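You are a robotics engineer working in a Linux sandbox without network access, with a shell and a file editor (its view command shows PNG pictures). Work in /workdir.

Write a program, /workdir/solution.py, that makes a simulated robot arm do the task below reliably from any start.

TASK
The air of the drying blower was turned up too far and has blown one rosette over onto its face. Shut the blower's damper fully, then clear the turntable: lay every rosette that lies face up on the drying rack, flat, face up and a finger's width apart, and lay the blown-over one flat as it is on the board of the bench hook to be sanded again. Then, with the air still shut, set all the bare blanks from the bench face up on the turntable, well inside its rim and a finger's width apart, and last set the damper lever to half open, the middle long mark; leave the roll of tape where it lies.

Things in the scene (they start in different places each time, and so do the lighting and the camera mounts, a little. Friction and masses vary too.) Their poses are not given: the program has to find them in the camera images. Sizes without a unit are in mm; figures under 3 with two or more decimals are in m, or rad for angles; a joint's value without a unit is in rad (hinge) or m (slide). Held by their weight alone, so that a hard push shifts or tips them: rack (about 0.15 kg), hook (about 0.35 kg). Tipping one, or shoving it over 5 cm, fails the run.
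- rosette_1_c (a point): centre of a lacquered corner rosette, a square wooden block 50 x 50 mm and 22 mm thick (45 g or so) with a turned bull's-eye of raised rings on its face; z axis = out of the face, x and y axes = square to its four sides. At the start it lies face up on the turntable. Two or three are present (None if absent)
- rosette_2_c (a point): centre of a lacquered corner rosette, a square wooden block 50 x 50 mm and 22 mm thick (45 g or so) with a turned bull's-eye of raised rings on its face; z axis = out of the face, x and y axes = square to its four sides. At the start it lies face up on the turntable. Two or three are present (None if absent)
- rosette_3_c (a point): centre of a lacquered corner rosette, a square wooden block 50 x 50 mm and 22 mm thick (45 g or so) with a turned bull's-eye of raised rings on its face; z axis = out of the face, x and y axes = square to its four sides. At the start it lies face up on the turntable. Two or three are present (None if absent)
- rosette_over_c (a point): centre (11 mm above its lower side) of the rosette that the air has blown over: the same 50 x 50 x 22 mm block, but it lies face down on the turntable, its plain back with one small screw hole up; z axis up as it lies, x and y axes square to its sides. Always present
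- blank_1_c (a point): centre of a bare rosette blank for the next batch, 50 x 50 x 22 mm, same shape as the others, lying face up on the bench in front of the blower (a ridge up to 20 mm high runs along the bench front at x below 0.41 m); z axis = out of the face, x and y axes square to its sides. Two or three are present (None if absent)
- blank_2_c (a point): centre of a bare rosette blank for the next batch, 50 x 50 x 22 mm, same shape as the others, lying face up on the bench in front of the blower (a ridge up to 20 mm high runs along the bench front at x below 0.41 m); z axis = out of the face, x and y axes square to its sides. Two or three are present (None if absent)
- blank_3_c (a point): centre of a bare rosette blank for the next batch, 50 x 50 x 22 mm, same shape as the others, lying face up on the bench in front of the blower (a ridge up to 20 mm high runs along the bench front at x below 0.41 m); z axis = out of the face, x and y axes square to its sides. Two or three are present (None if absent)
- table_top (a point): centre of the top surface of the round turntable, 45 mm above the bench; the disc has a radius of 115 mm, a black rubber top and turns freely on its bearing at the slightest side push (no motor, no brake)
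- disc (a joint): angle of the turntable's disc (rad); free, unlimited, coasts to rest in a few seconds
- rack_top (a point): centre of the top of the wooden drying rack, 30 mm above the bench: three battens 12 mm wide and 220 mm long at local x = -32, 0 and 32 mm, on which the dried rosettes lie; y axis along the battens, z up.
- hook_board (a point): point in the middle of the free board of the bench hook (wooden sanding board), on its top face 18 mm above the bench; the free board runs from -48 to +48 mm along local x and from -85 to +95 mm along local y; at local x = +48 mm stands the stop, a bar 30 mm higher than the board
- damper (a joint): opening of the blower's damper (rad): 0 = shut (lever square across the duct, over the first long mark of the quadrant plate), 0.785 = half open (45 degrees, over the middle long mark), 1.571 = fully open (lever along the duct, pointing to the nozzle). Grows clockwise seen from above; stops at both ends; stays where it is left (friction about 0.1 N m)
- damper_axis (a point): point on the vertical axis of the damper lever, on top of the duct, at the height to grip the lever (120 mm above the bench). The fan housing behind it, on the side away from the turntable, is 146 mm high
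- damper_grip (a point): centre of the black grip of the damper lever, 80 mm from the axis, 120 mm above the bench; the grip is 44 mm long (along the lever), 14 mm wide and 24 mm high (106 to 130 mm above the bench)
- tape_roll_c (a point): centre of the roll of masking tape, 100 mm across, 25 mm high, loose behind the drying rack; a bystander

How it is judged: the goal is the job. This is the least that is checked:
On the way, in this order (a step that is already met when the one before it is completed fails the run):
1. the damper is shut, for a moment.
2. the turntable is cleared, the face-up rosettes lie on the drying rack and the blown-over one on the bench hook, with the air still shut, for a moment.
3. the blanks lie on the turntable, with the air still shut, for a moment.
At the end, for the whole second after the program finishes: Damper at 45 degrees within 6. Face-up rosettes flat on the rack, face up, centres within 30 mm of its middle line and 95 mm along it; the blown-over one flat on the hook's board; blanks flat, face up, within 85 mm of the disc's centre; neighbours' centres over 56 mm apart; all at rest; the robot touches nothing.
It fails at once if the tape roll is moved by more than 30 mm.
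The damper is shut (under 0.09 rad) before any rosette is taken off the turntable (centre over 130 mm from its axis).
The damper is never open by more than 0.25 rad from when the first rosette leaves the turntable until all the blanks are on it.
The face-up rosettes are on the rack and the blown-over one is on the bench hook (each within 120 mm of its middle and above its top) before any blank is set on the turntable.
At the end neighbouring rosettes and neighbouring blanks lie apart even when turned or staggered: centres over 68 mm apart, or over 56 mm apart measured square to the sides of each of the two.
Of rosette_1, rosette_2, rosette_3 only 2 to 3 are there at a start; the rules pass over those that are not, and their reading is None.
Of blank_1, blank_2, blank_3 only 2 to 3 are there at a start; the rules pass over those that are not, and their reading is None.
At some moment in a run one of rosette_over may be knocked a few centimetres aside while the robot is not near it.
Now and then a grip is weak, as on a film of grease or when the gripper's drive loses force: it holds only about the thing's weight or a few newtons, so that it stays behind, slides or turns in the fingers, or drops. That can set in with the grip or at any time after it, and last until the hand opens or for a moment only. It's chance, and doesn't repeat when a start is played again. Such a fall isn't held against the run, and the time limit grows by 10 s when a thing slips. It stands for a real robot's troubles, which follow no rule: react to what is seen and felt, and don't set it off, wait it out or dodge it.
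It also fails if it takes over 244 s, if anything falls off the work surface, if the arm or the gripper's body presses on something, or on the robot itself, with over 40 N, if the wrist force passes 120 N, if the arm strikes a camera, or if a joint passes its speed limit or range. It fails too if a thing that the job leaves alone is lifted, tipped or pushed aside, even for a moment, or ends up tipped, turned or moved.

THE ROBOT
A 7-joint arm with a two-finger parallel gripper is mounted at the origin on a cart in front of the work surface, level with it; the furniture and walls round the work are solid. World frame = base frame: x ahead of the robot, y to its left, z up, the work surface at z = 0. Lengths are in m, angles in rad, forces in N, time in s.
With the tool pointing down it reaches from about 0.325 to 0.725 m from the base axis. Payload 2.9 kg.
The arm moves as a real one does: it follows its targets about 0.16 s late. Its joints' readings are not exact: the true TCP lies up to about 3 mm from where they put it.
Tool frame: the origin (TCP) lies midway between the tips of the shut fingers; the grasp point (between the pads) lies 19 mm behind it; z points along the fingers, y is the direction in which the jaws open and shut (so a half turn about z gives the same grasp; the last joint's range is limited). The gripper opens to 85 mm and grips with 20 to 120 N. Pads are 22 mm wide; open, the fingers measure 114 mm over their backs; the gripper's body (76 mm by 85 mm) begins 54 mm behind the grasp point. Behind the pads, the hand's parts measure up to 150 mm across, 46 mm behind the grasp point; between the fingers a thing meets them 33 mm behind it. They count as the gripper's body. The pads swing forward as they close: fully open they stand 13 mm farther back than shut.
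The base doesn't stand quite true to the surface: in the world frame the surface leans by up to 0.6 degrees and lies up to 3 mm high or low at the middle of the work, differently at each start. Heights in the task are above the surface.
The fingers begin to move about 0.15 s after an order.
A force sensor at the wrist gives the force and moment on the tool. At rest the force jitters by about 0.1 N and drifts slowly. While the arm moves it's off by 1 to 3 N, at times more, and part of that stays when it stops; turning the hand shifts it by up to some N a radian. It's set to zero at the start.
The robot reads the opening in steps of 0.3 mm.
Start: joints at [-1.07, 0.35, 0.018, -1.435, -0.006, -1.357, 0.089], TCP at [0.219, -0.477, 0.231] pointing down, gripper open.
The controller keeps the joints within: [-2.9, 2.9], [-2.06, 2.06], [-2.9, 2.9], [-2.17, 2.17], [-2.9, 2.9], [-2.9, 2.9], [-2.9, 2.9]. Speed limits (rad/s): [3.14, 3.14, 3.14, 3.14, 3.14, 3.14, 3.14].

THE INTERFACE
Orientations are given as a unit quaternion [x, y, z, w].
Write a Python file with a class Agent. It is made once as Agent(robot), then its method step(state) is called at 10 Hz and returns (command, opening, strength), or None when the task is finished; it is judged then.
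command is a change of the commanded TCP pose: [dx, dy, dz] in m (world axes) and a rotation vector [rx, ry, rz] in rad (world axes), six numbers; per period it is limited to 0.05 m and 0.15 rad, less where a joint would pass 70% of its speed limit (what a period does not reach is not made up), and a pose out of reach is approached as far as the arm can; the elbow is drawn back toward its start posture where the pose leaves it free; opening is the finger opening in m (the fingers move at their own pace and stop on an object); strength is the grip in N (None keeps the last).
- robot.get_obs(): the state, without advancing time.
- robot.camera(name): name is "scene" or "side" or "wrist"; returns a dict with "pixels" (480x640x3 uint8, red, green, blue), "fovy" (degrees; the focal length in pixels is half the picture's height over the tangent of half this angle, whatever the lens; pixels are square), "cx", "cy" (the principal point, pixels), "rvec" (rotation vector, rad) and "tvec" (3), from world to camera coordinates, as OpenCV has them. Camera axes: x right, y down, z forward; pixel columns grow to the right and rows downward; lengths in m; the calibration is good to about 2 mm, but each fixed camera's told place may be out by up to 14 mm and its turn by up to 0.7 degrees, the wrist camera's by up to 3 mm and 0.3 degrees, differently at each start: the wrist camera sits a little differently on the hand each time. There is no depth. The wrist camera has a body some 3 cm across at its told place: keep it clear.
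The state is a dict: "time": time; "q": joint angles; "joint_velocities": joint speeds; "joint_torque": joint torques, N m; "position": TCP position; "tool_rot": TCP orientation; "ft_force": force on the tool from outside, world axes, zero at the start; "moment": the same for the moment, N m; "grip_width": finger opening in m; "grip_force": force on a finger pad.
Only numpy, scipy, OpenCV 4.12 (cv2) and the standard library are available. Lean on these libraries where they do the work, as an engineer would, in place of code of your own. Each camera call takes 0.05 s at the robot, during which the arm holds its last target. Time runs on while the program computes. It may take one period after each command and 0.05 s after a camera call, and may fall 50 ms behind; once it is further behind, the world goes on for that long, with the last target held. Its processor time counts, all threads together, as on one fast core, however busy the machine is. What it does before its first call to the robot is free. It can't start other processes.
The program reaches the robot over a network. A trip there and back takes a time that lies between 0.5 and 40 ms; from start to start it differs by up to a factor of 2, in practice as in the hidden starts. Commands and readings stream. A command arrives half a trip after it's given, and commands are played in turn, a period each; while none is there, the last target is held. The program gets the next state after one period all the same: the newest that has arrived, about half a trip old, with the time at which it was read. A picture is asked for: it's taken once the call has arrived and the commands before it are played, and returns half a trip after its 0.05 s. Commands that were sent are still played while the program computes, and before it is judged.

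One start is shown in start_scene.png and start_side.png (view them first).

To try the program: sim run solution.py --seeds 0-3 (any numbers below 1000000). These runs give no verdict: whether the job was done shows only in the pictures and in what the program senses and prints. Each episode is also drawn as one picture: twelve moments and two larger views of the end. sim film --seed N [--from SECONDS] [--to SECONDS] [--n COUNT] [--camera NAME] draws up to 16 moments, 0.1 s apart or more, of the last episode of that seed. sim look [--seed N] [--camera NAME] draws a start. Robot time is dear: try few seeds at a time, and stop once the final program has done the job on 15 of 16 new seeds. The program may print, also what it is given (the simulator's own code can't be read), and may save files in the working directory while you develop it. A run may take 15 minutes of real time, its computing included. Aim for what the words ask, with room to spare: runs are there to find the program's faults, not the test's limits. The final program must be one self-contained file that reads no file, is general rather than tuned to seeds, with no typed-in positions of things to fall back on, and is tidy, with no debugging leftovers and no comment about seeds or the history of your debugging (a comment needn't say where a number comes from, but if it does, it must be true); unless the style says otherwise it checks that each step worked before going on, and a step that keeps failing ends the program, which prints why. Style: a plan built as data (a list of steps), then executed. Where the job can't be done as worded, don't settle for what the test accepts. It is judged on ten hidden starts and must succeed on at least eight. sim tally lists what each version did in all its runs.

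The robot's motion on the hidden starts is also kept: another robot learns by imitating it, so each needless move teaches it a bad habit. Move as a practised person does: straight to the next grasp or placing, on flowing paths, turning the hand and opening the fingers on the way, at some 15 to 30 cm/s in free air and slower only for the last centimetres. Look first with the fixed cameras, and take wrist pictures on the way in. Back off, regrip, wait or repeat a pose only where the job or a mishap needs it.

View /workdir/start_scene.png

View /workdir/start_side.png

```bash
cd /workdir; ls -la; sim --help; sim run --help; sim look --help; sim film --help; nproc; python3 -c "import matplotlib; print('mpl')"; python3 --version
```

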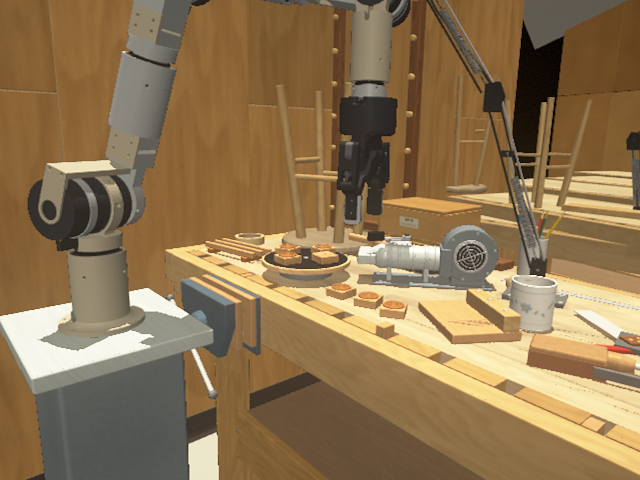

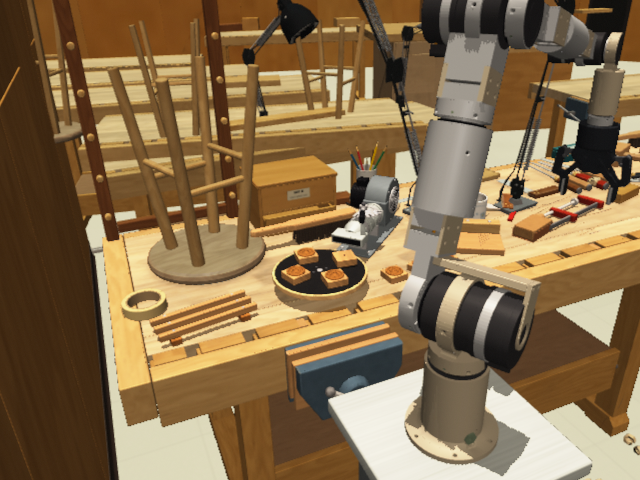

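```text
total 848
drwxr-xr-x  3 agent agent   4096 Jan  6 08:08 .
drwxr-xr-x 23 root  root    4096 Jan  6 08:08 ..
drwxr-xr-x  2 agent agent   4096 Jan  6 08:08 pics
-rw-r--r--  1 agent agent 422344 Jan  1  1970 start_scene.png
-rw-r--r--  1 agent agent 426523 Jan  1  1970 start_side.png
usage: sim [-h] {run,look,film,tally} ...

positional arguments:
  {run,look,film,tally}

options:
  -h, --help            show this help message and exit
usage: sim run [-h] [--seeds SEEDS] [--film] program

positional arguments:
  program

options:
  -h, --help     show this help message and exit
  --seeds SEEDS
  --film
usage: sim look [-h] [--seed SEED] [--camera CAMERA]

options:
  -h, --help       show this help message and exit
  --seed SEED
  --camera CAMERA
usage: sim film [-h] [--seed SEED] [--from START] [--to STOP] [--n N]
                [--camera CAMERA]

options:
  -h, --help       show this help message and exit
  --seed SEED
  --from START
  --to STOP
  --n N
  --camera CAMERA
4
Python 3.13.15
Traceback (most recent call last):
  File "<string>", line 1, in <module>
    import matplotlib; print('mpl')
    ^^^^^^^^^^^^^^^^^
ModuleNotFoundError: No module named 'matplotlib'
```

```bash
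cd /workdir; cat > cap.py <<'E'
import numpy as np, pickle, os, time
class Agent:
    def __init__(s, robot):
        s.r=robot
    def step(s, st):
        d={n:s.r.camera(n) for n in ("scene","side","wrist")}
        d['st']=st
        for n in ("scene","side","wrist"):
            print(n,{k:np.round(v,4) for k,v in d[n].items() if k!='pixels'})
        print(st)
        os.makedirs('caps',exist_ok=True)
        pickle.dump(d,open('caps/%d.pkl'%int(time.time()*1000),'wb'))
        return None
E
time sim run cap.py --seeds 0-1; ls pics caps; sim look --seed 1 --camera wrist; sim tally
```

```text
seed 0: ran (1.56 s)
  peaks (forces smoothed over 0.04 s; joint_speed as a share of its limit): {'wrist_N': 0.81, 'joint_speed': 0.01}
  printed:
    scene {'fovy': np.float64(52.5198), 'cx': np.float64(322.0859), 'cy': np.float64(238.8389), 'rvec': array([ 1.673 , -0.6607,  0.4807]), 'tvec': array([-0.4233,  0.1944,  0.9486])}
    side {'fovy': np.float64(47.7775), 'cx': np.float64(323.8644), 'cy': np.float64(237.8332), 'rvec': array([ 1.2256, -1.8795,  1.1635]), 'tvec': array([0.1984, 0.297 , 0.9076])}
    wrist {'fovy': np.float64(66.054), 'cx': np.float64(320.5255), 'cy': np.float64(241.6609), 'rvec': array([-0.6512,  2.9611,  0.4931]), 'tvec': array([0.0196, 0.4537, 0.5435])}
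    {'time': 0.0, 'q': array([-1.070278  ,  0.35481359,  0.02230904, -1.44140695, -0.00583467,
           -1.35636399,  0.09069231]), 'joint_velocities': array([-1.16696431e-03, -1.58829423e-03, -1.08537306e-03,  1.14811637e-03,
           -7.11218042e-05,  2.13027353e-03, -1.32750500e-04]), 'joint_torque': array([-4.49884395e-01, -2.30508228e+01, -1.51670588e+00,  1.22762651e+01,
           -2.27032907e+00,  1.52120816e-02,  1.50085390e-02]), 'position': array([ 0.21967344, -0.47448589,  0.22587817]), 'tool_rot': array([ 0.8422358 , -0.53908077, -0.00436427, -0.00342683]), 'ft_force': array([0., 0., 0.]), 'moment': array([-0.00348258, -0.00225266, -0.00523835]), 'grip_force': 0.0, 'grip_width': 0.085536}
seed 1: ran (1.52 s)
  peaks (forces smoothed over 0.04 s; joint_speed as a share of its limit): {'wrist_N': 0.2, 'joint_speed': 0.01}
  printed:
    scene {'fovy': np.float64(52.5198), 'cx': np.float64(322.0859), 'cy': np.float64(238.8389), 'rvec': array([ 1.6964, -0.6416,  0.5019]), 'tvec': array([-0.4334,  0.1808,  0.9193])}
    side {'fovy': np.float64(47.7775), 'cx': np.float64(323.8644), 'cy': np.float64(237.8332), 'rvec': array([ 1.245 , -1.9135,  1.1679]), 'tvec': array([0.19  , 0.3075, 0.9162])}
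    wrist {'fovy': np.float64(66.054), 'cx': np.float64(320.5255), 'cy': np.float64(241.6609), 'rvec': array([-0.6467,  2.9684,  0.4761]), 'tvec': array([0.0196, 0.4593, 0.5441])}
    {'time': 0.0, 'q': array([-1.07424302,  0.34980402,  0.0221954 , -1.43477544, -0.00570039,
           -1.35589695,  0.09068653]), 'joint_velocities': array([-0.00360387, -0.0010676 ,  0.0014849 ,  0.00075507, -0.0104596 ,
            0.0002779 ,  0.00203998]), 'joint_torque': array([-1.60496186e-01, -3.49086997e+01, -1.36951014e+00,  1.72937724e+01,
           -2.19059591e+00, -9.10603574e-03,  1.47368284e-02]), 'position': array([ 0.21912579, -0.47776677,  0.23097935]), 'tool_rot': array([ 8.41131896e-01, -5.40828750e-01,  1.00323147e-03, -6.24547224e-04]), 'ft_force': array([0., 0., 0.]), 'moment': array([ 0.00516926, -0.01182702,  0.00349914]), 'grip_force': 0.0, 'grip_width': 0.085536}
2 run
caps:
1799222957563.pkl
1799222957673.pkl

pics:
picture: /workdir/pics/look_1.png
version 1, cap.py: 2 runs, on seeds 0-1; peak wrist force 1 N, highest fall 0 mm, largest shift of a thing to be left alone 0 mm
The program as it stands hasn't run.

real	0m16.306s
user	0m0.026s
sys	0m0.009s
```

View /workdir/pics/look_1.png

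```bash
cd /workdir; ls -la pics; cat > u.py <<'E'
import numpy as np, cv2, pickle, glob
from scipy.spatial.transform import Rotation as R
def K(c):
    f=240/np.tan(np.radians(c['fovy'])/2); return np.array([[f,0,c['cx']],[0,f,c['cy']],[0,0,1]])
def proj(c,P):
    P=np.asarray(P,float); X=P@R.from_rotvec(c['rvec']).as_matrix().T+c['tvec']; x=X@K(c).T; return x[...,:2]/x[...,2:]
def ortho(c,z,x0=.25,x1=.85,y0=-.6,y1=.6,res=.001):
    xs=np.arange(x1,x0,-res); ys=np.arange(y1,y0,-res)
    X,Y=np.meshgrid(xs,ys,indexing='ij'); p=proj(c,np.stack([X,Y,X*0+z],-1)).astype(np.float32)
    return cv2.remap(c['pixels'],p[...,0],p[...,1],cv2.INTER_CUBIC)
def save(n,im): cv2.imwrite(n,im[...,::-1])
def grid(im,x1=.85,y1=.6,res=.001):
    im=im.copy()
    for x in np.arange(0,1,.1):
        r=int(round((x1-x)/res)); cv2.line(im,(0,r),(15,r),(0,255,0)); cv2.putText(im,'%.1f'%x,(15,r),0,.4,(0,255,0))
    for y in np.arange(-1,1,.1):
        r=int(round((y1-y)/res)); cv2.line(im,(r,0),(r,15),(0,255,0)); cv2.putText(im,'%.1f'%y,(r,25),0,.4,(0,255,0))
    return im
E
python3 -c "
from u import *
for f in sorted(glob.glob('caps/*')):
  d=pickle.load(open(f,'rb'))
  for n in ('scene','side','wrist'):
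    c=d[n];Rm=R.from_rotvec(c['rvec']).as_matrix();C=-Rm.T@c['tvec'];print(n,C)
  T=R.from_quat(d['st']['tool_rot']).as_matrix();print(T.round(3),T.T@(C-d['st']['position']),(T.T@Rm.T).round(3))
save('o.png',np.vstack([grid(ortho(d[n],.02)) for n in ('scene','side')]))
"
```

View /workdir/o.png

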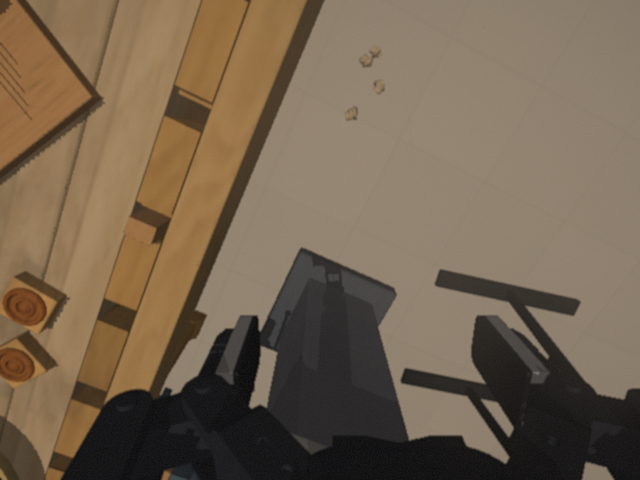

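```text
total 404
drwxr-xr-x 2 agent agent   4096 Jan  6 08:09 .
drwxr-xr-x 4 agent agent   4096 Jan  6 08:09 ..
-rw-r--r-- 1 agent agent 401527 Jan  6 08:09 look_1.png
scene [-0.23298747 -0.93588087  0.36801742]
side [-0.54040707  0.44619551  0.69208384]
wrist [ 0.26967058 -0.5434076   0.37333473]
[[ 0.415 -0.91   0.002]
 [-0.91  -0.415 -0.   ]
 [ 0.001 -0.002 -1.   ]] [ 0.0808417  -0.01904902 -0.14223327] [[ 0.001 -0.95  -0.314]
 [ 1.     0.     0.001]
 [-0.001 -0.314  0.95 ]]
scene [-0.25557348 -0.95883968  0.36360144]
side [-0.56379676  0.43796728  0.66454323]
wrist [ 0.27143137 -0.54136276  0.36724805]
[[ 0.419 -0.908 -0.004]
 [-0.908 -0.419  0.01 ]
 [-0.011 -0.001 -1.   ]] [ 0.08083845 -0.01914664 -0.14225117] [[ 0.001 -0.95  -0.313]
 [ 1.     0.001  0.001]
 [-0.    -0.313  0.95 ]]
```

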